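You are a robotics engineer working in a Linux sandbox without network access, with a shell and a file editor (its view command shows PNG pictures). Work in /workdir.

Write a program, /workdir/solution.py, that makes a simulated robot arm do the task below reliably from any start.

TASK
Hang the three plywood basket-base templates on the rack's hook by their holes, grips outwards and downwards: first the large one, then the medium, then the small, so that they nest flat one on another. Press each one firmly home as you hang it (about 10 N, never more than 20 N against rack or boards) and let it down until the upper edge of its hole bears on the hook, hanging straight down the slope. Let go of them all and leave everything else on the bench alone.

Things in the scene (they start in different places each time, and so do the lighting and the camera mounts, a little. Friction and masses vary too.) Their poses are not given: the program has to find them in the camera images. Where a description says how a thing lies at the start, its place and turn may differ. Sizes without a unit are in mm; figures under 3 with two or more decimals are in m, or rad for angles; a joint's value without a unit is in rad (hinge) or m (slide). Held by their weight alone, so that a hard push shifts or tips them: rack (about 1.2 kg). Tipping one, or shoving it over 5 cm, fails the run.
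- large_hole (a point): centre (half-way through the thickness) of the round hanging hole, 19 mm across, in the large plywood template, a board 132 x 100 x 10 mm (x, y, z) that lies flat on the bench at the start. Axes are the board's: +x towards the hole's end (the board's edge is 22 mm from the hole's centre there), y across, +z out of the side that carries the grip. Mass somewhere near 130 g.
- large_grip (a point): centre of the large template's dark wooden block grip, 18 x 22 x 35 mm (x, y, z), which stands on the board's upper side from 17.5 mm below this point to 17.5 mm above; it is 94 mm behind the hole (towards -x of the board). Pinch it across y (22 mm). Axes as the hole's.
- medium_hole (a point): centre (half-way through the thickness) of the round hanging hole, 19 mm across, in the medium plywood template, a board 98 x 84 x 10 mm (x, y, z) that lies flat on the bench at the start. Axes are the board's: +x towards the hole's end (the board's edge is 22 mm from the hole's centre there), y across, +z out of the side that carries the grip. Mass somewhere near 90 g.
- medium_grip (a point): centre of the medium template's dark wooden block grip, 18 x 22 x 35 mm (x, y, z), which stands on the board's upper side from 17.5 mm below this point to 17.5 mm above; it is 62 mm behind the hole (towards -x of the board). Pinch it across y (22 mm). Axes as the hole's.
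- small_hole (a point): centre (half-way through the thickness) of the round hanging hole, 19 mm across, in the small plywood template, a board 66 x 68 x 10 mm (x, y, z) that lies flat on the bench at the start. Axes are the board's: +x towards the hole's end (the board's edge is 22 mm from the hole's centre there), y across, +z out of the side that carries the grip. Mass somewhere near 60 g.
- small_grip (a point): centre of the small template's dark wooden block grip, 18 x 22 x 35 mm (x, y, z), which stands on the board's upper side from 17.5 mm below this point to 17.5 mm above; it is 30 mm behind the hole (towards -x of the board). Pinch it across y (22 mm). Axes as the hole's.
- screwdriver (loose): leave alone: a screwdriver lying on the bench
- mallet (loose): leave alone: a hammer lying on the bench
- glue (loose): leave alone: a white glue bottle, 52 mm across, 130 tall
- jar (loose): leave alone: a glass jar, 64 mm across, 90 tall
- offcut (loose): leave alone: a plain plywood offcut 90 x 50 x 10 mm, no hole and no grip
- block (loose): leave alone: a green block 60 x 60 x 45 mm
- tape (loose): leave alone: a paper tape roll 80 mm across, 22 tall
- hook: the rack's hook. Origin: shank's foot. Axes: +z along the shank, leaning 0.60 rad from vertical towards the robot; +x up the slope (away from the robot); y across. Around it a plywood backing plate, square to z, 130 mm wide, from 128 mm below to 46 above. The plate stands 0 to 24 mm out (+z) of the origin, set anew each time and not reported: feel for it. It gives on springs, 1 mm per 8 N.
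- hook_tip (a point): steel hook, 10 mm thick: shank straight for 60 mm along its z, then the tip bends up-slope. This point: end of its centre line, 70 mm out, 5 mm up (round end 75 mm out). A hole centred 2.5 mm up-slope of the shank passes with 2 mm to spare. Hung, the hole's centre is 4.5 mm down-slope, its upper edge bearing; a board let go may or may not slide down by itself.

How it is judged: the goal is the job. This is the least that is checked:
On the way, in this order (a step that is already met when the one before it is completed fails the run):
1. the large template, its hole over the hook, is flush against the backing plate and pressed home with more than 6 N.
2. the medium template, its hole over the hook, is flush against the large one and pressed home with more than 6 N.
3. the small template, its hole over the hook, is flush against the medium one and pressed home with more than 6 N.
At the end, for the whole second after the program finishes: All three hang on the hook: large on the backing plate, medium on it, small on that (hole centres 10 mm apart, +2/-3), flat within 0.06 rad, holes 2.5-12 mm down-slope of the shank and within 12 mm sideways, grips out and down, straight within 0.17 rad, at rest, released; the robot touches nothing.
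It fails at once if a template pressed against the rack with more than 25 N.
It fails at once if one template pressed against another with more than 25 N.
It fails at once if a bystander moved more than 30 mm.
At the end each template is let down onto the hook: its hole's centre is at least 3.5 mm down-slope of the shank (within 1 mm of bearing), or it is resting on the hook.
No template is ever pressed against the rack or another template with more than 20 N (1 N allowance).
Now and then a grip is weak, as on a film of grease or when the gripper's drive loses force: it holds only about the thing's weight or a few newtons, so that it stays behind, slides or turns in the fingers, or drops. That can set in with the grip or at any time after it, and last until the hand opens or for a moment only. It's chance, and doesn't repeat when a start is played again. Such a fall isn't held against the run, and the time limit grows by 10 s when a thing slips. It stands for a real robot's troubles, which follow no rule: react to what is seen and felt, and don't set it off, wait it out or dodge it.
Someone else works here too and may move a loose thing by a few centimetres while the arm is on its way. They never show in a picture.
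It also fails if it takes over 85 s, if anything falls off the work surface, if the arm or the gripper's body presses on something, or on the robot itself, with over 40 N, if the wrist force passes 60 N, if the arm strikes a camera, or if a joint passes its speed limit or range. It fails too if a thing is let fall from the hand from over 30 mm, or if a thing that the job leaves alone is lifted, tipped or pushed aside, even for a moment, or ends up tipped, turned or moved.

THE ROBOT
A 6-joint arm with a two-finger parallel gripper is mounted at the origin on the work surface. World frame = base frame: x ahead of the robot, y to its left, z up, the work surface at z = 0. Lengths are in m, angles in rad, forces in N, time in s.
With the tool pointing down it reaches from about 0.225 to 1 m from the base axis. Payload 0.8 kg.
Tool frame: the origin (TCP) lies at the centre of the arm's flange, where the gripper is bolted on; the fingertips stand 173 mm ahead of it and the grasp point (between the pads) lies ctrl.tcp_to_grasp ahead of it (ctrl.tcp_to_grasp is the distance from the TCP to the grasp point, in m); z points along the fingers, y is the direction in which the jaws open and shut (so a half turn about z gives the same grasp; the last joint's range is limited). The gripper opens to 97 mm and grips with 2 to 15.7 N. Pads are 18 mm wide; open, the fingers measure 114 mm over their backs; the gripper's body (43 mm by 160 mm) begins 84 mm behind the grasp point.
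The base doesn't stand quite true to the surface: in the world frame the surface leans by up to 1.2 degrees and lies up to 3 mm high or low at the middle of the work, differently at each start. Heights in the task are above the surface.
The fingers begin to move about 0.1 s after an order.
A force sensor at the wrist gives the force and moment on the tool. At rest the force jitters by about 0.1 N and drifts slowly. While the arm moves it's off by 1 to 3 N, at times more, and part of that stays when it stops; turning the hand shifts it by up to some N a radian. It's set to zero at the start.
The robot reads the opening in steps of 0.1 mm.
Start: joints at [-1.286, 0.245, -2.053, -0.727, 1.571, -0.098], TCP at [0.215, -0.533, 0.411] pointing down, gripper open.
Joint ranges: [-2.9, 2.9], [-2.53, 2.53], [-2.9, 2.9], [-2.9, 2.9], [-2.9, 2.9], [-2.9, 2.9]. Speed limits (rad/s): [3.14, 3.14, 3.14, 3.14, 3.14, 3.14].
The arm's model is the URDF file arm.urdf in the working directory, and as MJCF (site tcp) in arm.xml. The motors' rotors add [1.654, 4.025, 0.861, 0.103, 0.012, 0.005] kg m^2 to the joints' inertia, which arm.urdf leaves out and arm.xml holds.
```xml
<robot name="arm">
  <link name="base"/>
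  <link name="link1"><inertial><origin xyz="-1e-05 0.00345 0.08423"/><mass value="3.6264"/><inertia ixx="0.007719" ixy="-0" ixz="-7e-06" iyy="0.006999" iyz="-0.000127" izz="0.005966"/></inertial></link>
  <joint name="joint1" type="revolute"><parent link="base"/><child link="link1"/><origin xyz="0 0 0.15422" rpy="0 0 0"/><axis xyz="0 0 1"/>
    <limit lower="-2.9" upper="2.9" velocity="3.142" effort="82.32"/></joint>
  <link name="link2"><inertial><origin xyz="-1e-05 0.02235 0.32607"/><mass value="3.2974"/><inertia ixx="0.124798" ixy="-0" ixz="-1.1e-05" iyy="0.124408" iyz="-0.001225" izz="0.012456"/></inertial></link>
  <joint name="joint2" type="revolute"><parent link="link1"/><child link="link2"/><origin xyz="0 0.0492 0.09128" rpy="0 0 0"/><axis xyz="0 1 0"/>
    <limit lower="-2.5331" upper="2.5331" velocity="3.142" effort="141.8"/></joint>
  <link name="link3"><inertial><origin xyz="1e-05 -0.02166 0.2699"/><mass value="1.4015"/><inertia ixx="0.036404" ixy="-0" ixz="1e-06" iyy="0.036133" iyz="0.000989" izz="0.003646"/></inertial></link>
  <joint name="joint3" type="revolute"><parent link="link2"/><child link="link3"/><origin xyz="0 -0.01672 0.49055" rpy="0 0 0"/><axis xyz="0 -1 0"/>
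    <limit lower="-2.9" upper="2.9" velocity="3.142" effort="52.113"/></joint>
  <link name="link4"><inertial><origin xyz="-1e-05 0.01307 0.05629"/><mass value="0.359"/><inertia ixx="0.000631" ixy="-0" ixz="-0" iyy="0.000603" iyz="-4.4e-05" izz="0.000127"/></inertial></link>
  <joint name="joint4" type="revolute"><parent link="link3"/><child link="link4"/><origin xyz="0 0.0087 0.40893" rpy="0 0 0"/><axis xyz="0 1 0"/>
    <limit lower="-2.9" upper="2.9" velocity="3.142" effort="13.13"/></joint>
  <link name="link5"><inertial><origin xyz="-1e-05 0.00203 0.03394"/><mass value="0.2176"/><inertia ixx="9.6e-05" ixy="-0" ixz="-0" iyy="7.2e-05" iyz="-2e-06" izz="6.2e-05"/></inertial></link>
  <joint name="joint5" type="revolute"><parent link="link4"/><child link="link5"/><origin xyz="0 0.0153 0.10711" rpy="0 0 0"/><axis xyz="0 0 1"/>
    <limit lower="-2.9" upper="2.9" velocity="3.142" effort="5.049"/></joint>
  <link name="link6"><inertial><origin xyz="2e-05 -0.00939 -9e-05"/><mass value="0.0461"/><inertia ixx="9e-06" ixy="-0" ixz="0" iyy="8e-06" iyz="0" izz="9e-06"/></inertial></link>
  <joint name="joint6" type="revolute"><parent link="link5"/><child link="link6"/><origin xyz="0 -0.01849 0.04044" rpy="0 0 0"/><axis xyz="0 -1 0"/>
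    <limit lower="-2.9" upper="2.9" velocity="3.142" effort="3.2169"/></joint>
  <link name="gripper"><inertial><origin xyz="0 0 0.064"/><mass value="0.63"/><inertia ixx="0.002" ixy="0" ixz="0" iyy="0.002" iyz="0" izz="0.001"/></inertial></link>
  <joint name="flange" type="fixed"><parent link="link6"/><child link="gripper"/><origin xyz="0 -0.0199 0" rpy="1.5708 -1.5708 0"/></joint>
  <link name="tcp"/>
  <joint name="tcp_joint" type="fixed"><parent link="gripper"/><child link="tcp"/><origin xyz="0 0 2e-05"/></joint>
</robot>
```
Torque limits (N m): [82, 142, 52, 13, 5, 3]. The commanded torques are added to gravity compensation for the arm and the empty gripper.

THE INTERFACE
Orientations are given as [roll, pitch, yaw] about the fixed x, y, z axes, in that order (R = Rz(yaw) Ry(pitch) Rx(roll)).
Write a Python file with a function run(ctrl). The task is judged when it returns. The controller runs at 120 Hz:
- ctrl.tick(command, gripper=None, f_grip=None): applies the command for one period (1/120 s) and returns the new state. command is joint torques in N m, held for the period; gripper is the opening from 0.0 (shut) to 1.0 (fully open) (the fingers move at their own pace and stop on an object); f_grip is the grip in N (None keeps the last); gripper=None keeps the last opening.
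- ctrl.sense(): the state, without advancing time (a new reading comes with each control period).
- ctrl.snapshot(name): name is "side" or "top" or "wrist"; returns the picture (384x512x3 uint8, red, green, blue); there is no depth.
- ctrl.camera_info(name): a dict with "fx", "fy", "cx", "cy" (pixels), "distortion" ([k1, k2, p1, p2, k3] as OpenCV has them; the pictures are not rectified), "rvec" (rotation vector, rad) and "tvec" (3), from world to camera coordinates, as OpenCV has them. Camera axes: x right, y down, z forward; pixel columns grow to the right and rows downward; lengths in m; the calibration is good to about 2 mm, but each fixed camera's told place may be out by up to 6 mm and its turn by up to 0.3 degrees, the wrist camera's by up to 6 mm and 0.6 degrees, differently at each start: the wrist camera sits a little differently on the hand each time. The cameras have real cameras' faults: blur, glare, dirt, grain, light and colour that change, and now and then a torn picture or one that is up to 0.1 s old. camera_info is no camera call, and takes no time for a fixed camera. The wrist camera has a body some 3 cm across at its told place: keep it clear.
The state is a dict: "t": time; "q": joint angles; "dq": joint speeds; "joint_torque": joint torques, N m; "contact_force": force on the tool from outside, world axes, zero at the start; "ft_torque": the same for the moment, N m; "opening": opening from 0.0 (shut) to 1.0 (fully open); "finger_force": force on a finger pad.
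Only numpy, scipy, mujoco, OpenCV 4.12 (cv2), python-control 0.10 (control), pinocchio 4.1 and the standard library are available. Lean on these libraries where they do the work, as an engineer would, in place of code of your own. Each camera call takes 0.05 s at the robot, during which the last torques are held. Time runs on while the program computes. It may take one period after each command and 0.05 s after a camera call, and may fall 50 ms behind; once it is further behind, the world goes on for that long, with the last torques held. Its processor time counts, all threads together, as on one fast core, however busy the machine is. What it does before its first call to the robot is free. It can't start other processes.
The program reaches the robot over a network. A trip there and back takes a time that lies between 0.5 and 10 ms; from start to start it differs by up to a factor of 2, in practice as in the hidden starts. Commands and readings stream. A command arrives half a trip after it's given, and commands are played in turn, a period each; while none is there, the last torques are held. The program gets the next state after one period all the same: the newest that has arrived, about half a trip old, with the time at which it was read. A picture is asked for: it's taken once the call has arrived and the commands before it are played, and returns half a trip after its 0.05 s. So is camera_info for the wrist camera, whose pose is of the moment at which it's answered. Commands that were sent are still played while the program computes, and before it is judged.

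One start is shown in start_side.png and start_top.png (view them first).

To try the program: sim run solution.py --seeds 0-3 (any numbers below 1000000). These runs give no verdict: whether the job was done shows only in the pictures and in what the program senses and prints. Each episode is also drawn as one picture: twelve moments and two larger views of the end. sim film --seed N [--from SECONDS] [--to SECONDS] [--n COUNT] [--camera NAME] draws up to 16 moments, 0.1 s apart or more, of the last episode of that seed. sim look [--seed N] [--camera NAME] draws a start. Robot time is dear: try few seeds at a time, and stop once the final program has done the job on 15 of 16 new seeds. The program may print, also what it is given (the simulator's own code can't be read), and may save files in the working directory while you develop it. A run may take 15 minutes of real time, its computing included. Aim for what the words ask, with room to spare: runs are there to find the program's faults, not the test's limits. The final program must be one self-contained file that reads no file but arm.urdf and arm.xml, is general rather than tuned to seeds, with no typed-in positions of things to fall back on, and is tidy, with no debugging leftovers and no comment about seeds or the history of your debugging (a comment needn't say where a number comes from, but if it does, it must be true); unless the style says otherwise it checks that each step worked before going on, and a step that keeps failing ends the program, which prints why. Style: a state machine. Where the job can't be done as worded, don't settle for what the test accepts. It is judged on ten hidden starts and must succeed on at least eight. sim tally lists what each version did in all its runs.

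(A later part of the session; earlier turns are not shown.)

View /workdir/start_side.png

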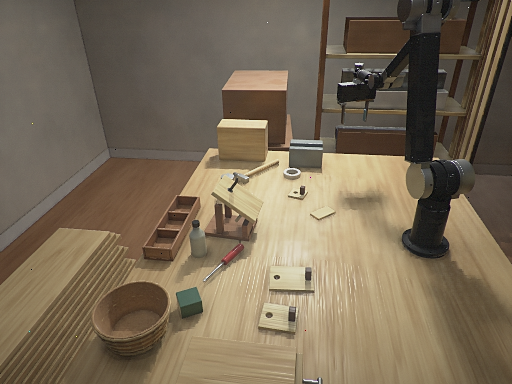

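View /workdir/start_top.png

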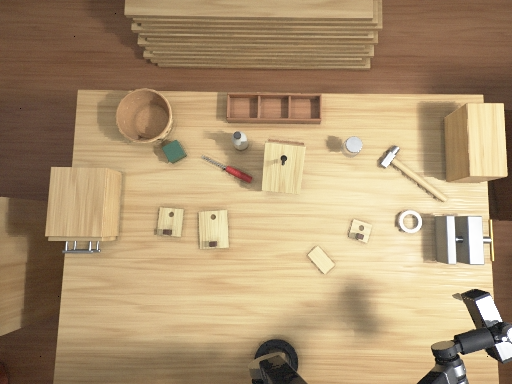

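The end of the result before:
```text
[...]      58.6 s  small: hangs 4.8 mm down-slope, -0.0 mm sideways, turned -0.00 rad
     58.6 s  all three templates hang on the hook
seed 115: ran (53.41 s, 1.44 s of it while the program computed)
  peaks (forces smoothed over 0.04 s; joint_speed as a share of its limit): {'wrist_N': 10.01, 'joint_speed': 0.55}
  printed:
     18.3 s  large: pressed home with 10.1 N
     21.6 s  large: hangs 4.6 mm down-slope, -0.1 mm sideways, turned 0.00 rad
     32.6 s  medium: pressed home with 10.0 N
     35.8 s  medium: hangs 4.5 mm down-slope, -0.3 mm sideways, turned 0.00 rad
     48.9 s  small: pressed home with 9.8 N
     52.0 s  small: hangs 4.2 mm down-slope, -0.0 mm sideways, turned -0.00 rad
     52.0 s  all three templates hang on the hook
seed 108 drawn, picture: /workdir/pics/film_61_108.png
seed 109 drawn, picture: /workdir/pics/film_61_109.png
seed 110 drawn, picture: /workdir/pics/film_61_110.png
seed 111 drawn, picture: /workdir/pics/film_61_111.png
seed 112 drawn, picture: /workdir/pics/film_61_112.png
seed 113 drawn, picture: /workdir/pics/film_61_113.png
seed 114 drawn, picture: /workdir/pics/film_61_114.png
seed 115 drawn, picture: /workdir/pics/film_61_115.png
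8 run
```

```bash
cd /workdir && md5sum solution.py && python -c "import cv2,numpy as np; I=[cv2.resize(cv2.imread(f'pics/film_61_{s}.png')[675:],None,fx=.8,fy=.8,interpolation=cv2.INTER_AREA) for s in range(108,116)]; cv2.imwrite('m.png',np.vstack([np.hstack(I[i:i+2]) for i in range(0,8,2)]))"; sim tally | tail -15
```

View /workdir/m.png

```text
a76adb7cf0671ac3cb7491d6f7079d54  solution.py
versions 1-6: 26 runs
version 7, dev.py: 1 runs, on seeds 0; peak wrist force 10 N, highest fall 0 mm, largest shift of a thing to be left alone 0 mm
version 8, dev.py: 4 runs, on seeds 0-3; peak wrist force 31 N, highest fall 2 mm, largest shift of a thing to be left alone 0 mm
version 9, dev.py: 6 runs, on seeds 1-2,4-7; peak wrist force 10 N, highest fall 0 mm, largest shift of a thing to be left alone 0 mm
version 10, devi.py: 1 runs, on seeds 7; peak wrist force 10 N, highest fall 7 mm, largest shift of a thing to be left alone 0 mm
version 11, devi.py: 1 runs, on seeds 4; peak wrist force 2 N, highest fall 78 mm, largest shift of a thing to be left alone 0 mm
version 12, devi.py: 1 runs, on seeds 5; peak wrist force 9 N, highest fall 9 mm, largest shift of a thing to be left alone 0 mm
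version 13, devi.py: 1 runs, on seeds 4; peak wrist force 2 N, highest fall 85 mm, largest shift of a thing to be left alone 0 mm
version 14, devi.py: 1 runs, on seeds 5; peak wrist force 11 N, highest fall 9 mm, largest shift of a thing to be left alone 0 mm
version 15, devi.py: 1 runs, on seeds 4; peak wrist force 10 N, highest fall 88 mm, largest shift of a thing to be left alone 0 mm
version 16, devi.py: 1 runs, on seeds 8; peak wrist force 10 N, highest fall 106 mm, largest shift of a thing to be left alone 0 mm
version 17, devi.py: 1 runs, on seeds 9; peak wrist force 11 N, highest fall 137 mm, largest shift of a thing to be left alone 0 mm
version 18, solution.py as it stands: 16 runs, on seeds 100-115; peak wrist force 11 N, highest fall 0 mm, largest shift of a thing to be left alone 10 mm
```

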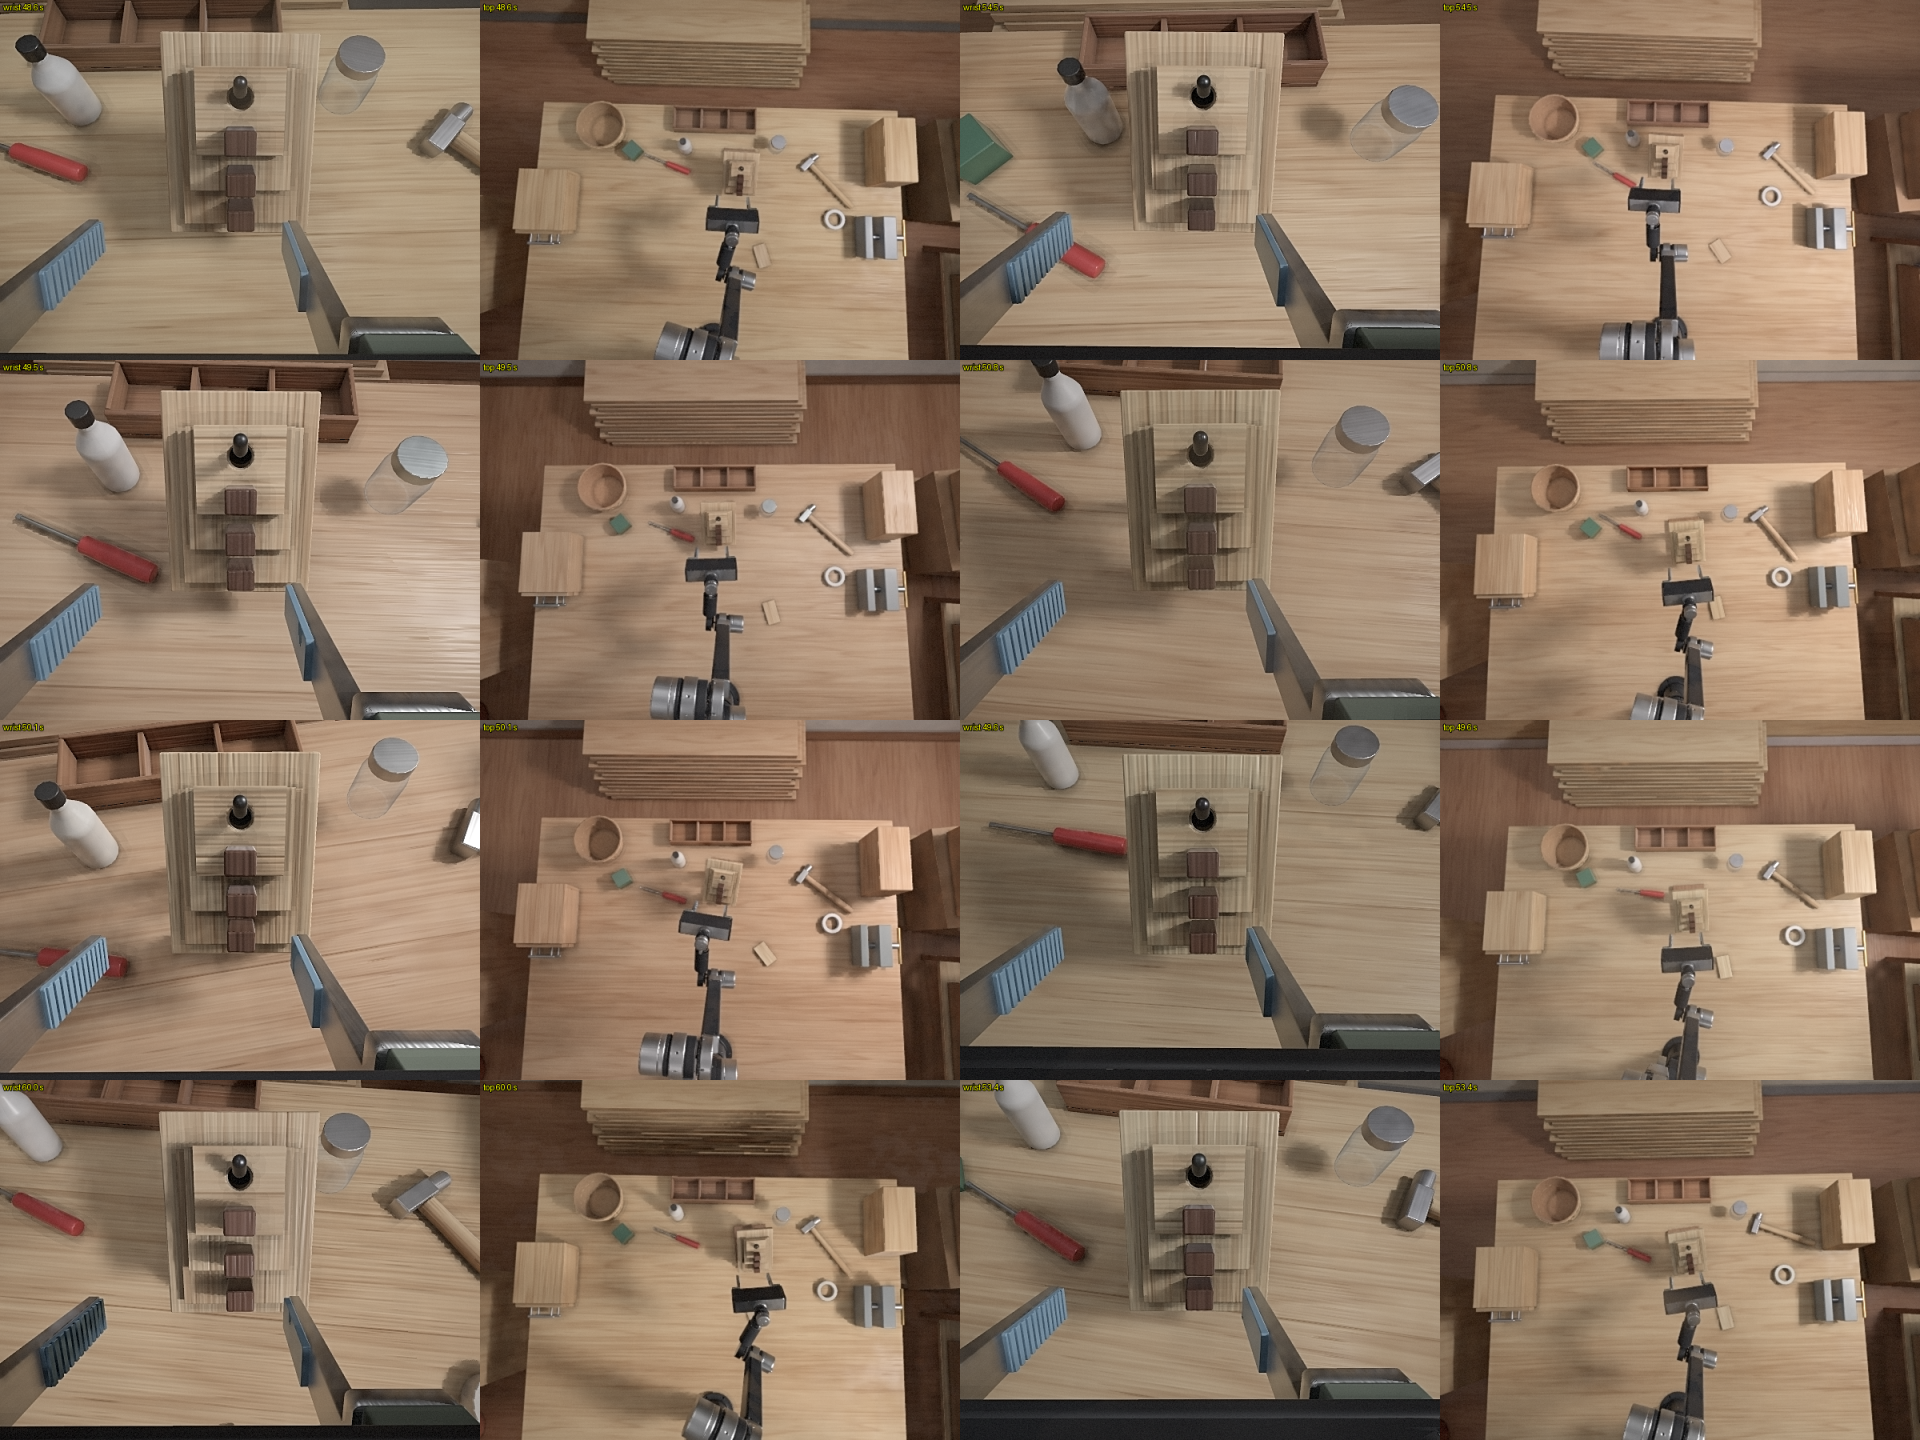

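```bash
cd /workdir && sim --help; sim tally --help; sim tally | head; ls -lt | head -40; ls pics | tail -40
```

```text
usage: sim [-h] {run,look,film,tally} ...

positional arguments:
  {run,look,film,tally}

options:
  -h, --help            show this help message and exit
usage: sim tally [-h] [program]

positional arguments:
  program

options:
  -h, --help  show this help message and exit
versions 1-6: 26 runs
version 7, dev.py: 1 runs, on seeds 0; peak wrist force 10 N, highest fall 0 mm, largest shift of a thing to be left alone 0 mm
version 8, dev.py: 4 runs, on seeds 0-3; peak wrist force 31 N, highest fall 2 mm, largest shift of a thing to be left alone 0 mm
version 9, dev.py: 6 runs, on seeds 1-2,4-7; peak wrist force 10 N, highest fall 0 mm, largest shift of a thing to be left alone 0 mm
version 10, devi.py: 1 runs, on seeds 7; peak wrist force 10 N, highest fall 7 mm, largest shift of a thing to be left alone 0 mm
version 11, devi.py: 1 runs, on seeds 4; peak wrist force 2 N, highest fall 78 mm, largest shift of a thing to be left alone 0 mm
version 12, devi.py: 1 runs, on seeds 5; peak wrist force 9 N, highest fall 9 mm, largest shift of a thing to be left alone 0 mm
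version 13, devi.py: 1 runs, on seeds 4; peak wrist force 2 N, highest fall 85 mm, largest shift of a thing to be left alone 0 mm
version 14, devi.py: 1 runs, on seeds 5; peak wrist force 11 N, highest fall 9 mm, largest shift of a thing to be left alone 0 mm
version 15, devi.py: 1 runs, on seeds 4; peak wrist force 10 N, highest fall 88 mm, largest shift of a thing to be left alone 0 mm
total 12660
-rw-r--r-- 1 agent agent 3976625 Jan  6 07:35 m.png
drwxr-xr-x 2 agent agent    4096 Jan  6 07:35 pics
-rw-r--r-- 1 agent agent 1533746 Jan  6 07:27 p.png
-rw-r--r-- 1 agent agent   64529 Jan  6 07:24 dev.py
-rw-r--r-- 1 agent agent   62577 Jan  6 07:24 solution.py
-rw-r--r-- 1 agent agent    7205 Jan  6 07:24 part_arm.py
-rw-r--r-- 1 agent agent   24960 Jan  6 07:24 part_vis.py
-rw-r--r-- 1 agent agent   26343 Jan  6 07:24 part_job.py
drwxr-xr-x 2 agent agent    4096 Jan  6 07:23 d
-rw-r--r-- 1 agent agent   64356 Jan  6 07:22 devi.py
-rw-r--r-- 1 agent agent    4069 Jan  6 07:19 part_head.py
-rw-r--r-- 1 agent agent     385 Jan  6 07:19 t10.py
-rw-r--r-- 1 agent agent    1843 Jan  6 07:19 t3.py
-rw-r--r-- 1 agent agent    2336 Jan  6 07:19 t2.py
-rw-r--r-- 1 agent agent    1019 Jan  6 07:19 t9.py
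-rw-r--r-- 1 agent agent 4229342 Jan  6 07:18 m1.png
-rw-r--r-- 1 agent agent    2601 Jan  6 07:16 show.py
-rw-r--r-- 1 agent agent    1952 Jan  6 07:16 harness.py
-rw-r--r-- 1 agent agent     494 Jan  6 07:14 t8.py
-rw-r--r-- 1 agent agent 1633154 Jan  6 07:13 m2.png
-rw-r--r-- 1 agent agent  211874 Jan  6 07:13 p1.png
-rw-r--r-- 1 agent agent  154557 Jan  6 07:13 p3.png
-rw-r--r-- 1 agent agent     788 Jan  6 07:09 inj.py
-rw-r--r-- 1 agent agent     687 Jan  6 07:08 t7.py
-rw-r--r-- 1 agent agent     701 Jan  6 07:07 t6.py
-rw-r--r-- 1 agent agent     939 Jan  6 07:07 cop.py
-rw-r--r-- 1 agent agent    1175 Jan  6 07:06 st.py
-rw-r--r-- 1 agent agent  240112 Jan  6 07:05 p2.png
-rw-r--r-- 1 agent agent    1498 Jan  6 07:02 t5.py
-rw-r--r-- 1 agent agent     799 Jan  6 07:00 t4.py
-rw-r--r-- 1 agent agent    1327 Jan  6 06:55 l2.py
-rw-r--r-- 1 agent agent     585 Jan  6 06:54 lg.py
-rw-r--r-- 1 agent agent     104 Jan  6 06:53 build.sh
-rw-r--r-- 1 agent agent   20719 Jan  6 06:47 probe.py
-rw-r--r-- 1 agent agent     576 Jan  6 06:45 t1.py
-rw-r--r-- 1 agent agent    1003 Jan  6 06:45 tv.py
-rw-r--r-- 1 agent agent    2617 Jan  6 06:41 probe2.py
-rw-r--r-- 1 agent agent    2392 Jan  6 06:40 arm.py
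-rw-r--r-- 1 agent agent    1641 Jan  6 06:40 lsim.py
film_33_1.png
film_33_2.png
film_37_4.png
film_37_5.png
film_37_6.png
film_37_7.png
film_38_7.png
film_39_4.png
film_3_0.png
film_40_5.png
film_41_4.png
film_42_5.png
film_43_4.png
film_44_8.png
film_45_9.png
film_53_100.png
film_53_101.png
film_53_102.png
film_53_103.png
film_53_104.png
film_53_105.png
film_53_106.png
film_53_107.png
film_61_108.png
film_61_109.png
film_61_110.png
film_61_111.png
film_61_112.png
film_61_113.png
film_61_114.png
film_61_115.png
look_1.png
look_2.png
look_3.png
look_4.png
look_5.png
look_6.png
look_7.png
part_0_0.png
part_1_107.png
```

```bash
cd /workdir && sim film --help; ls /tmp/bash_jobs.$UID | wc -l; grep -l "seed 10[0-9]" /tmp/bash_jobs.$UID/*/stdout | xargs ls -t | head -5; time sim film --seed 100 --n 2 --camera top
```

```bash
cd /workdir && cat part_job.py part_head.py
```

```text
usage: sim film [-h] [--seed SEED] [--from START] [--to STOP] [--n N]
                [--camera CAMERA]

options:
  -h, --help       show this help message and exit
  --seed SEED
  --from START
  --to STOP
  --n N
  --camera CAMERA
1
m.png
pics
p.png
dev.py
solution.py
picture: /workdir/pics/part_2_100.png

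real	0m0.931s
user	0m0.023s
sys	0m0.004s
```

```text

# ---------------------------------------------------------------- the job

ON_BENCH, ON_RACK, ASKEW = "on the bench", "on the rack", "askew"


class Job:
    """The state machine. Each state is a method that returns the next one, or None at the end."""

    LYING = (8 * MM, 8 * MM, 6 * MM, 0.012, 0.012, 0.1)     # how far a pose on a surface may be out
    PROPPED = (8 * MM, 8 * MM, 15 * MM, 0.15, 0.15, 0.1)
    GRIPPED = (2 * MM, 1.5 * MM, 2 * MM, 0.008, 0.015, 0.015)
    SURE_SCORE = 0.88       # for a thing found anywhere
    FAIR_SCORE = 0.7        # for one found where it was expected
    GOOD_SHARE = 0.55       # of a model's edges that must fit

    def __init__(self, ctrl):
        self.ctrl = ctrl
        self.arm = Arm(ctrl)
        self.mount = inverse(self.arm.hand) @ self.told_pose(ctrl.camera_info("wrist"))
        self.lenses = {name: ctrl.camera_info(name) for name in ("top", "wrist")}
        self.rack = None
        self.plate_out = 0.0        # how far the plate stands out from the shank's foot
        self.rack_in_doubt = True
        self.places = {}            # where each template was last seen
        self.doubtful = set()       # those that the top camera did not show clearly
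        self.hung = 0               # how many are done
        self.begin_template()

    def begin_template(self):
        self.setbacks = 0
        self.support = ON_BENCH     # how the present template lies
        self.spot = None            # a free place for it on the bench
        self.held = None            # its pose in the hand
        self.grain = None           # its face as it looked when gripped
        self.pressed = False        # it was pressed home
        self.bearing = False        # it was felt to bear on the hook

    def run(self):
        state = self.calibrate
        while state is not None:
            try:
                state = state()
            except Dropped:
                self.places[self.template] = self.in_world
                state = self.setback("it dropped from the fingers", self.search)
            except Bump:
                then = self.measure_rack if self.rack_in_doubt else self.search
                if self.arm.holding:
                    then = self.withdraw if self.on_hook(self.in_world) else self.set_down
                state = self.setback(f"the hand met something in '{state.__name__}'", then)

    def report(self, text):
        print(f"{self.arm.state['t']:5.1f} s  {text}")

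    def setback(self, why, then, count=1):
        self.setbacks += count
        self.report(f"{self.template.name}: {why}")
        if self.setbacks > MAX_SETBACKS:
            raise Failure(f"too many setbacks with the {self.template.name} template, the last: {why}")
        return then

    # ---- where things are

    @property
    def template(self):
        return TEMPLATES[self.hung]

    @property
    def stack(self):
        """The surface on the rack that the present template is to lie on."""
        return self.rack @ pose((0, 0, self.hung * THICKNESS))

    @property
    def seat(self):
        """The present template's pose when flush, with its hole centred on the shank."""
        return self.stack @ pose((0, 0, THICKNESS / 2))

    @property
    def clear_height(self):
        """How far out of its seat the template just clears the hook's end."""
        return HOOK_TIP[2] + HOOK_RADIUS - self.plate_out - self.hung * THICKNESS

    @property
    def in_world(self):
        return self.arm.hand @ self.held

    def from_seat(self, T):
        """A template pose as (shift, tilt, yaw) from its seat."""
        T = inverse(self.seat) @ T
        return T[:3, 3], np.arccos(min(T[2, 2], 1.0)), yaw_of(T)

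    def on_hook(self, T):
        shift = self.from_seat(T)[0]
        return np.hypot(*shift[:2]) < HOLE_RADIUS and shift[2] < self.clear_height - HOOK_RADIUS

    def hangs(self, T):
        shift, tilt, yaw = self.from_seat(T)
        down = shift[0] < HUNG_OFFSET + (2 * MM if self.bearing else 0.7 * MM) and np.hypot(*shift[:2]) < 7 * MM
        return down and abs(shift[2]) < 5 * MM and tilt < 0.05 and abs(yaw) < 0.1

    def grasp_pose(self):
        """The hand's pose on the grip. On a steeply leaning template it stays more upright than the grip."""
        place, grip = self.places[self.template], self.template.grip
        upright = np.clip(np.arctan2(place[2, 0], place[2, 2]) - HOOK_LEAN - 0.05, 0, 0.55)
        return place @ pose(grip + (0, 0, 5 * MM * upright), (0, upright, 0)) @ pose(-grip) @ self.template.grasp

    def hand_for(self, shift):
        """The hand's pose that holds the template square to the rack at this shift from its seat."""
        return self.seat @ pose(shift) @ inverse(self.held)

    # ---- looking

    @staticmethod
    def told_pose(info):
        return inverse(pose(info["tvec"], info["rvec"]))

    def look(self, name="wrist"):
        self.arm.hold(0.12)     # a picture may be 0.1 s old
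        self.arm.rest()
        rgb, info = self.ctrl.snapshot(name), self.lenses[name]
        if name != "wrist":
            return Picture(rgb, info, np.eye(4), self.told_pose(info))
        picture = Picture(rgb, info, self.arm.hand, self.mount)
        for box in finger_boxes(FINGER, self.arm.opening):
            picture.hide(apply(inverse(self.mount), corners(*box)))
        picture.hide(apply(inverse(self.mount), corners(*HAND_BODY)))
        return picture

    def rack_view(self, x, y, z):
        """The hand's pose that faces the plate with the camera at (x, y, z) of the rack."""
        return self.rack @ pose((x, y, z)) @ FLIP @ pose(-self.mount[:3, 3])

    def find(self, picture, support, expected=None):
        """The present template's pose in a wrist picture, or None."""
        template, priors = self.template, (self.LYING, self.PROPPED)
        if support == ON_BENCH:
            plane = BENCH
        elif support == ON_RACK:
            plane = self.stack
            hide_hook(picture, self.rack)
        else:
            plane, priors = expected @ pose((0, 0, -THICKNESS / 2)), priors[::-1]
        score, T = find_template(template, picture, plane, expected)
        as_expected = expected is not None and np.linalg.norm(T[:3, 3] - expected[:3, 3]) < 20 * MM
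        if score < (self.FAIR_SCORE if as_expected else self.SURE_SCORE):
            return None
        if support == ON_BENCH:
            for smaller in TEMPLATES[self.hung + 1:]:       # these look much like a part of this one
                rival, place = find_template(smaller, picture, plane, T)
                if rival > score and np.linalg.norm(place[:3, 3] - T[:3, 3]) < 50 * MM:
                    return None
        for sigma in priors:
            fitted, share = fit_template(template, picture, T, sigma)
            if share > self.GOOD_SHARE:
                return fitted
        return None

    def see_again(self):
        """Update the present template's place from close by. Returns how far it moved, inf if it is not seen."""
        last = self.places[self.template]
        for _ in range(2):
            T = self.find(self.look(), self.support, last)
            if T is not None:
                self.places[self.template] = T
                return np.linalg.norm(apply(T, self.template.grip) - apply(last, self.template.grip))
        return np.inf

    def scan_bench(self, bearing):
        """Look down on the bench in this direction. Returns (pose or None, support)."""
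        self.travel(pose(turn=(0, 0, bearing)) @ pose((0.5, 0, 0.29)) @ FLIP)
        return self.find(self.look(), ON_BENCH), ON_BENCH

    def scan_rack(self):
        """Look on the rack, at its foot and for something leaning on it. Returns (pose or None, support)."""
        pictures = []
        for side in (-0.06, 0.06):
            self.travel(self.rack_view(-0.055, side, 0.38))
            pictures.append(self.look())
        score, leaning = find_askew(self.template, pictures, yaw_of(self.rack))
        flat_on_rack = (inverse(self.stack) @ leaning)[2, 2] > np.cos(0.1) and self.from_seat(leaning)[0][2] < 6 * MM
        if score > self.SURE_SCORE and not flat_on_rack and leaning[2, 2] < np.cos(0.1):
            return leaning, ASKEW
        T = self.find(pictures[1], ON_RACK, self.seat)
        return (T, ON_RACK) if T is not None else (self.find(pictures[0], ON_BENCH), ON_BENCH)

    def see_held(self):
        """Update the template's pose in the hand. Returns how far its hole moved, inf if it is not seen.

        A picture may be torn, so one that shows a slip, or nothing, is taken again.
        """
        moved, found = np.inf, self.held
        for _ in range(2):
            picture = self.look()
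            self.arm.check_hold()
            held, score = fit_held(self.template, picture, self.held, self.grain)
            if score > self.SURE_SCORE:
                moved, found = np.linalg.norm(held[:3, 3] - self.held[:3, 3]), held
                if moved < SLIP:
                    break
        self.held = found
        return moved

    # ---- moving

    def travel(self, goal):
        """Go to a pose along an arch that clears the rack and the things on the bench."""
        start, arch = self.arm.goal, []
        if np.linalg.norm(goal[:3, 3] - start[:3, 3]) > 0.1:
            height = max(start[2, 3], goal[2, 3], self.rack[2, 3] + 0.1)
            arch = [shifted(T, (0, 0, height - T[2, 3])) for T in (start, goal)]
        self.arm.move(*arch, goal)

    def tipping(self):
        """A point on the held template's underside, below the grip, and the moment that tips it there."""
        point = apply(self.in_world, np.array([4 * MM - self.template.grip_behind, 0, -THICKNESS / 2]))
        moment, normal = self.arm.moment_about(point), self.rack[:3, 2]
        return point, moment - normal * (moment @ normal)

    def comply(self, speed, done, timeout, give=(1, 1, 0), level=False):
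        """Move the hand in the rack's axes at speed(force), giving way to forces along `give`.

        With `level` it also tips until the template bears evenly.
        Returns whether done(shift from the seat, force) came true in time.
        """
        arm, axes, to_seat = self.arm, self.rack[:3, :3], inverse(self.seat)
        velocity, spin = np.zeros(3), np.zeros(3)
        for _ in range(round(timeout / DT)):
            force = arm.force @ axes
            if done((to_seat @ self.in_world)[:3, 3], force):
                arm.brake(2.0)
                return True
            excess = np.clip(force - np.clip(force, -1.5, 1.5), -8, 8)
            wanted = np.array(speed(force)) + 1.5 * MM * excess * give
            velocity += np.clip(wanted - velocity, -0.6 * DT, 0.6 * DT)
            goal = shifted(arm.goal, axes @ velocity * DT)
            if level:
                point, moment = self.tipping()
                spin += 0.3 * (0.16 * np.clip(moment, -0.5, 0.5) * (force[2] > 2) - spin)
                goal = pose(point, spin * DT) @ pose(-point) @ goal
            arm.step(goal)
            arm.check_hold()
        arm.brake(2.0)
        return False

    def let_go(self):
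        """Open the fingers and draw them off the grip."""
        self.arm.holding, self.arm.grip_force = False, GRIP_FORCE
        self.arm.set_jaws(APPROACH_OPENING, timeout=0.2)
        self.arm.move(self.arm.goal @ pose((0, 0, -45 * MM)))

    # ---- states: getting to know the scene

    def calibrate(self):
        """Find the wrist camera's true place on the hand."""
        for _ in range(4):
            mount, share = fit_mount(self.look(), self.arm.opening)
            if share > 0.5:
                self.mount = mount
                return self.survey
        raise Failure("the wrist camera does not show the finger pads")

    def survey(self):
        """Find the rack and the templates roughly, from above."""
        for _ in range(4):
            picture = self.look("top")
            score, rack = find_rack(picture, np.arange(0.08, 0.27, 0.03))
            if score > self.SURE_SCORE:
                self.rack = rack
                break
        else:
            raise Failure("the top camera does not show the rack")
        for template in TEMPLATES:
            score, self.places[template] = find_template(template, picture, BENCH)
            if score < self.SURE_SCORE:
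                self.doubtful.add(template)
        return self.measure_rack

    def measure_rack(self):
        """Measure the plate and the hook from three places."""
        self.arm.jaws = FULL_OPENING
        self.travel(self.rack_view(0, 0, 0.34))
        pictures = [self.look()]
        score, rack = find_rack(pictures[0], self.rack[2, 3] + span(0.06, 9))
        if score < self.SURE_SCORE:
            return self.setback("the wrist camera does not show the rack", self.measure_rack)
        self.rack = rack
        for view in ((-0.005, -0.05, 0.27), (-0.005, 0.05, 0.26)):
            self.arm.move(self.rack_view(*view))
            pictures.append(self.look())
        rack, out, mount, share = fit_rack(pictures, self.rack, self.arm.opening, bare=self.hung == 0)
        if share < self.GOOD_SHARE:
            return self.setback("the rack's edges do not fit", self.measure_rack)
        self.rack, self.plate_out, self.mount, self.rack_in_doubt = rack, out, mount, False
        return self.search if self.template in self.doubtful else self.locate

    def search(self):
        """Look for the template about the rack and all over the bench, nearest to its last place first."""
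        self.pressed = False
        self.arm.jaws, self.arm.grip_force = FULL_OPENING, GRIP_FORCE
        self.arm.move(self.arm.goal @ pose((0, 0, -50 * MM)), limit=25)
        ahead, last = (np.arctan2(T[1, 3], T[0, 3]) for T in (self.rack, self.places[self.template]))
        scans = [(ahead, self.scan_rack)]
        scans += [(ahead + turn, partial(self.scan_bench, ahead + turn)) for turn in (0.02, 0.4, 0.75, -0.35, -0.65)]
        for _, scan in sorted(scans, key=lambda scan: abs(scan[0] - last)):
            T, support = scan()
            if T is not None:
                self.places[self.template], self.support = T, support
                self.doubtful.discard(self.template)
                return self.locate
        return self.setback("it is nowhere to be seen with its grip up", self.search, count=3)

    # ---- states: picking up

    def locate(self):
        """Measure the template from straight above."""
        self.arm.jaws = FULL_OPENING
        self.travel(self.grasp_pose() @ pose((self.template.grip_behind - 0.06, 0, -0.105)))
        if self.see_again() == np.inf:
            return self.setback("it is not where it was seen", self.search)
        return self.approach

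    def approach(self):
        """Hover just above the grip and see that the template is still there."""
        self.arm.jaws = APPROACH_OPENING
        self.arm.move(self.grasp_pose() @ pose((0, 0, -45 * MM)))
        moved = self.see_again()
        if moved == np.inf:
< truncated lines 329-339 >
...e(goal @ pose((0, 0, -25 * MM)), goal, pace=0.7, limit=7)
        except Bump:
            arm.move(goal @ pose((0, 0, -45 * MM)), limit=25)
            return self.setback("the fingers met something", self.locate)
        arm.set_jaws(0)
        if abs(arm.opening - GRIP_SIZE[1]) > 2.5 * MM:
            self.let_go()
            return self.setback("the fingers did not close on the grip", self.locate)
        for _ in range(2):
            picture = self.look()
            intended = picture.carrier @ inverse(goal) @ self.places[template]
            T = fit_template(template, picture, intended, self.GRIPPED, (8, 4, 2, 2))[0]
            centred = np.linalg.norm(T[:3, 3] - intended[:3, 3]) < 5 * MM
            if centred and template_score(template, picture, T[None], 1)[0] > self.FAIR_SCORE:
                self.held, self.grain = inverse(picture.carrier) @ T, grain_of(template, picture, T)
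                arm.holding = True
                if self.on_hook(T):
                    return self.reseat
                in_the_open = self.support == ON_BENCH and np.linalg.norm(T[:2, 3] - self.rack[:2, 3]) > 0.2
                if in_the_open or self.spot is None:
                    self.spot = T
                return self.lift
        self.let_go()
        return self.setback("the grip is not squarely between the pads", self.locate)

    def lift(self):
        """Raise the template a little and see that it came along."""
        try:
            self.arm.move(self.arm.goal @ pose((0, 0, -LIFT)))
            if self.see_held() > SLIP:
                return self.setback("it slipped when lifted", self.put_back)
        except Dropped:
            self.let_go()
            return self.setback("it stayed behind", self.locate)
        return self.set_down if self.support == ASKEW else self.carry

    def put_back(self):
        """Lower the template to where it just lay and let go of it."""
        with suppress(Bump, Dropped):
            self.arm.move(self.arm.goal @ pose((0, 0, LIFT - MM)), pace=0.6, limit=6)
        self.let_go()
        return self.locate

    # ---- states: hanging

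    def carry(self):
        """Bring the template in front of the hook, far enough off for one that has swung down."""
        goal = self.hand_for((THREADING_OFFSET, 0, self.clear_height + 55 * MM))
        if self.support == ON_BENCH:
            up = goal.copy()
            up[:3, 3] = self.arm.goal[:3, 3]
            level_with_goal = (goal[:3, 3] - up[:3, 3]) @ self.rack[:3, 2] / self.rack[2, 2]
            up[2, 3] = min(up[2, 3] + max(level_with_goal, 0.12), goal[2, 3] + 0.05)
        else:
            up = self.arm.goal @ pose((0, 0, -0.2))
        self.arm.move(up, goal, pace=0.75)
        moved = self.see_held()
        if moved < SLIP:
            return self.aim
        error = self.template.grasp @ self.held
        slid = np.linalg.norm(apply(error, self.template.grip) - self.template.grip)
        slight = moved < np.inf and slid < 4 * MM and abs(turn_of(error)[1]) < 0.12
        return self.setback("it slipped on the way", self.aim if slight else self.set_down)

    def aim(self):
        """Line the hole up with the hook's end."""
        self.arm.move(self.hand_for((THREADING_OFFSET, 0, self.clear_height + 7 * MM)), pace=0.8)
        if self.see_held() > SLIP:
            return self.setback("it slipped before the hook", self.set_down)
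        self.arm.move(self.hand_for((THREADING_OFFSET, 0, self.clear_height + 3 * MM)))
        return self.thread

    def thread(self):
        """Pass the hole down the hook, giving way to it, until just short of the seat."""
        def speed(force):
            return 0, 0, -30 * MM * np.clip(min(1.25 - force[2] / 5, 1.5 - np.hypot(*force[:2]) / 5), -0.2, 1)

        self.arm.tare()
        if self.comply(speed, lambda shift, _: shift[2] < 6 * MM, timeout=self.clear_height / (30 * MM) + 1.5):
            return self.press
        self.see_held()
        if self.on_hook(self.in_world) and self.from_seat(self.in_world)[0][2] < 15 * MM:
            return self.press
        return self.setback("it does not pass down the hook", self.withdraw)

    def reseat(self):
        """Square up a template that was gripped on the hook."""
        height = max(self.from_seat(self.in_world)[0][2], 0) + 4 * MM
        self.arm.move(self.hand_for((0, 0, height)), pace=0.5)
        return self.thread

    def press(self):
        """Feel for the seat, press the template home, level it and see that it lies flush."""
        recent = deque(maxlen=round(0.35 / DT))

        def home(shift, force):
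            recent.append((force[2], np.linalg.norm(self.tipping()[1])))
            push, tipping = np.transpose(recent)
            firm = len(recent) == recent.maxlen and push.min() > PRESS_FORCE - 1.5
            return (firm and tipping.mean() < 0.12) or shift[2] < -12 * MM

        self.arm.brace = self.rack[:3, 2]
        self.comply(lambda force: (0, 0, -MM * (PRESS_FORCE - force[2])), home, timeout=5, give=(0, 1, 0), level=True)
        push = np.mean(recent, axis=0)[0]
        self.comply(lambda force: (0, 0, -5 * MM * np.clip(1 - force[2] / 1.5, -1, 1)),
                    lambda _, force: force[2] < 2.5, timeout=1)
        self.arm.brace = np.zeros(3)
        seen = self.see_held() < np.inf
        shift, tilt, _ = self.from_seat(self.in_world)
        flush = abs(shift[2]) < (4 * MM if self.hung else 8 * MM) and tilt < 0.06
        self.pressed = flush and push > PRESS_FORCE - 2
        self.bearing = False
        if not self.pressed:
            if seen and not self.on_hook(self.in_world):
                return self.setback("it is not on the hook", self.withdraw)
            return self.release
        if self.hung == 0:      # the plate is where it was felt
            self.rack, self.plate_out = self.rack @ pose((0, 0, shift[2])), self.plate_out + shift[2]
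        self.report(f"{self.template.name}: pressed home with {push:.1f} N")
        return self.let_down

    def let_down(self):
        """Slide the template down the slope until the edge of its hole bears on the hook."""
        recent = deque(maxlen=round(0.15 / DT))
        resting = self.arm.force @ self.rack[:3, 0]

        def bearing(shift, force):
            recent.append(force[0] - resting > 3 and shift[0] < 0)
            return all(recent) or shift[0] < HUNG_OFFSET - 5 * MM

        def speed(force):
            return -10 * MM * np.clip(1 - (force[0] - resting) / 5, -0.5, 1), 0, 0.8 * MM * (force[2] - 1)

        self.comply(speed, bearing, timeout=3, give=(0, 1, 0))
        self.bearing = all(recent)
        if self.bearing:
            self.comply(lambda force: (3 * MM, 0, 0), lambda _, force: force[0] - resting < 2, timeout=0.3)
        elif self.see_held() < np.inf and not self.on_hook(self.in_world):
            return self.setback("it does not bear on the hook", self.withdraw)
        return self.release

    def release(self):
        """Take the load off the fingertips, so that they drag nothing along, and let go."""
        self.arm.move(self.arm.goal @ pose((0, 0, -MM)))
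        self.places[self.template], self.support = self.in_world, ON_RACK
        self.let_go()
        return self.verify

    def verify(self):
        """See that the template hangs flat and straight on the hook."""
        self.arm.jaws = FULL_OPENING
        self.arm.move(self.arm.goal @ pose((0, 0, -40 * MM)), self.rack_view(-0.005, 0, 0.27))
        for _ in range(3):
            picture = self.look()
            rack, share = refit_rack(picture, self.rack, self.plate_out)
            if share > self.GOOD_SHARE:
                self.rack = rack
            T = self.find(picture, ON_RACK, self.seat @ pose((HUNG_OFFSET, 0, 0)))
            if T is not None and self.hangs(T):
                break
        if T is None:
            return self.setback("it is not seen on the rack", self.search)
        self.places[self.template] = T
        if not (self.pressed and self.hangs(T)):
            return self.setback("it does not hang as it should", self.approach)
        shift, _, yaw = self.from_seat(T)
        self.report(f"{self.template.name}: hangs {-shift[0] / MM:.1f} mm down-slope, "
                    f"{shift[1] / MM:.1f} mm sideways, turned {yaw:.2f} rad")
        if self.hung == len(TEMPLATES) - 1:
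            return None
        self.hung += 1
        self.begin_template()
        return self.search if self.template in self.doubtful else self.locate

    # ---- states: starting over with a template

    def withdraw(self):
        """Draw the template back off the hook, to put it down and measure the rack again."""
        self.pressed = False
        if self.on_hook(self.in_world):
            x, y, _ = self.from_seat(self.in_world)[0]
            free = shifted(self.arm.goal, self.rack[:3, :3] @ (THREADING_OFFSET - x, -y, 2 * MM))
            with suppress(Bump):
                self.arm.move(free, pace=0.4, limit=6)
        if not self.comply(lambda force: (0, 0, 40 * MM * np.clip(1 + force[2] / 6, 0, 1)),
                           lambda shift, _: shift[2] > self.clear_height + 12 * MM, timeout=5):
            return self.setback("it is stuck on the hook", self.thread)
        self.rack_in_doubt = True
        return self.set_down

    def set_down(self):
        """Lay the template back on the bench, nose first if it has pivoted in the fingers."""
        arm, nose = self.arm, pose((NOSE, 0, -THICKNESS / 2))
        level = self.spot @ self.template.grasp
        above = shifted(level, (0, 0, 0.02 + self.template.length * 0.8))
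        arm.move(arm.goal @ pose((0, 0, -50 * MM)), shifted(above, (0, 0, 0.1)), above, pace=0.8, limit=20)
        self.see_held()
        pitch = turn_of(self.template.grasp @ self.held)[1]
        pivot = inverse(self.held)[:3, 3]
        if pitch < 0:
            level = self.spot @ inverse(self.held)
        arc = []
        for angle in np.linspace(pitch, 0, 5):
            T = level.copy()
            T[:3, 3] = apply(self.spot @ nose @ pose(turn=(0, max(angle, 0), 0)) @ inverse(nose), pivot)
            arc.append(T)
        try:
            arm.move(shifted(arc[0], (0, 0, 8 * MM)), pace=0.8, limit=8)
            arm.move(arc[0], limit=8)
            arm.grip_force = GRIP_FORCE / 3
            arm.move(*arc[1:], pace=0.6, limit=10)
        except Bump:
            if arm.hand[2, 3] - arc[-1][2, 3] > 20 * MM:
                arm.grip_force = GRIP_FORCE
                return self.setback("it met something on the way down", self.set_down)
        self.places[self.template], self.support = self.spot, ON_BENCH
        self.let_go()
        return self.measure_rack if self.rack_in_doubt else self.locate


def run(ctrl):
    job = Job(ctrl)
    try:
        job.run()
        job.report("all three templates hang on the hook")
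    except Failure as why:
        job.report(f"stopped: {why}")
    job.arm.rest()
"""Hang three plywood templates on the rack's hook: large, medium, small.

The top camera finds the rack and the templates roughly. The wrist camera, calibrated on the
finger pads, measures them by fitting their edges. The wrist force sensor guides each template
down the hook, presses it home and lets it down. Job, at the end of the file, is the state machine.

Poses are 4x4 matrices. The hand's frame has the tool's axes and lies at the grasp point. A
template's frame lies at its hole, the rack's where the shank leaves the backing plate.
"""
from collections import deque
from contextlib import suppress
from dataclasses import dataclass
from functools import partial
from itertools import product

import cv2
import mujoco
import numpy as np
from scipy.interpolate import BPoly
from scipy.spatial.transform import Rotation

MM = 1e-3
DT = 1 / 120
GAMMA = 2.2

THICKNESS = 10 * MM
HOLE_RADIUS = 9.5 * MM
NOSE = 22 * MM                                  # from the hole to the template's front edge
GRIP_SIZE = np.array([18, 22, 35]) * MM
HOOK_LEAN = 0.60
HOOK_RADIUS = 5 * MM
HOOK_BEND = np.array([0, 0, 60]) * MM
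HOOK_TIP = np.array([5, 0, 70]) * MM
COLLAR_RADIUS = 11 * MM                         # dark disc on the plate round the shank
PLATE = (-128 * MM, 46 * MM, 65 * MM)           # lower edge, upper edge, half width
FULL_OPENING = 97 * MM
PAD = np.array([[-8.3, -0.4, -41.2], [8.3, 2.6, 8.6]]) * MM  # blue facing; y counts from its face
FINGER = np.array([[-11, -2, -80], [11, 12, 14]]) * MM      # envelope of a finger, likewise
HAND_BODY = np.array([[-21.5, -80, -100], [21.5, 80, -86]]) * MM

GRIP_FORCE = 15.7
PRESS_FORCE = 10.5
APPROACH_OPENING = 60 * MM
THREADING_OFFSET = 2.5 * MM                     # of the hole, up-slope of the shank
HUNG_OFFSET = HOOK_RADIUS - HOLE_RADIUS
LIFT = 22 * MM
SLIP = 3 * MM                                   # a hole that moves further in the hand has slipped
MAX_SETBACKS = 6                                # per template


@dataclass(frozen=True)
class Template:
    name: str
    length: float
    width: float
    grip_behind: float

    @property
    def grip(self):
        return np.array([-self.grip_behind, 0, (THICKNESS + GRIP_SIZE[2]) / 2])

    @property
    def grasp(self):
        """The hand's pose on the template."""
        return pose(self.grip - (0, 0, MM)) @ FLIP


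TEMPLATES = (Template("large", 132 * MM, 100 * MM, 94 * MM),
             Template("medium", 98 * MM, 84 * MM, 62 * MM),
             Template("small", 66 * MM, 68 * MM, 30 * MM))


# ---------------------------------------------------------------- geometry

def pose(shift=(0, 0, 0), turn=(0, 0, 0)):
    """Pose from a translation and a rotation vector."""
    T = np.eye(4)
    T[:3, :3] = cv2.Rodrigues(np.array(turn, float))[0]
    T[:3, 3] = shift
    return T


def inverse(T):
    return np.linalg.inv(T)


def apply(T, points):
    """Points (n, 3) through a pose, or through a stack of poses."""
    return points @ np.swapaxes(T[..., :3, :3], -1, -2) + (T[:, None, :3, 3] if T.ndim == 3 else T[:3, 3])


def turn_of(T):
    return Rotation.from_matrix(T[:3, :3]).as_rotvec()


def yaw_of(T):
    return np.arctan2(-T[0, 1], T[1, 1])


def unit(v):
    return v / (np.linalg.norm(v, axis=-1, keepdims=True) + 1e-12)


def grid(x=(0,), y=(0,), z=(0,), pitch=(0,), yaw=(0,)):
    """Stack of poses: every combination of the given shifts and angles."""
    turns = Rotation.from_euler("yz", list(product(pitch, yaw))).as_matrix()
    shifts = np.array(list(product(x, y, z)))
    T = np.tile(np.eye(4), (len(shifts), len(turns), 1, 1))
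    T[..., :3, :3] = turns
    T[..., :3, 3] = shifts[:, None]
    return T.reshape(-1, 4, 4)


def span(limit, count):
    return np.linspace(-limit, limit, count)


def corners(low, high):
    return np.array(list(product(*zip(low, high))))


def shifted(T, shift):
    """T moved along the world's axes."""
    return pose(shift) @ T


FLIP = np.diag([1.0, -1, -1, 1])                # a hand facing a surface, x axes alike
LEAN = pose(turn=(0, -HOOK_LEAN, 0))
BENCH = np.eye(4)
```

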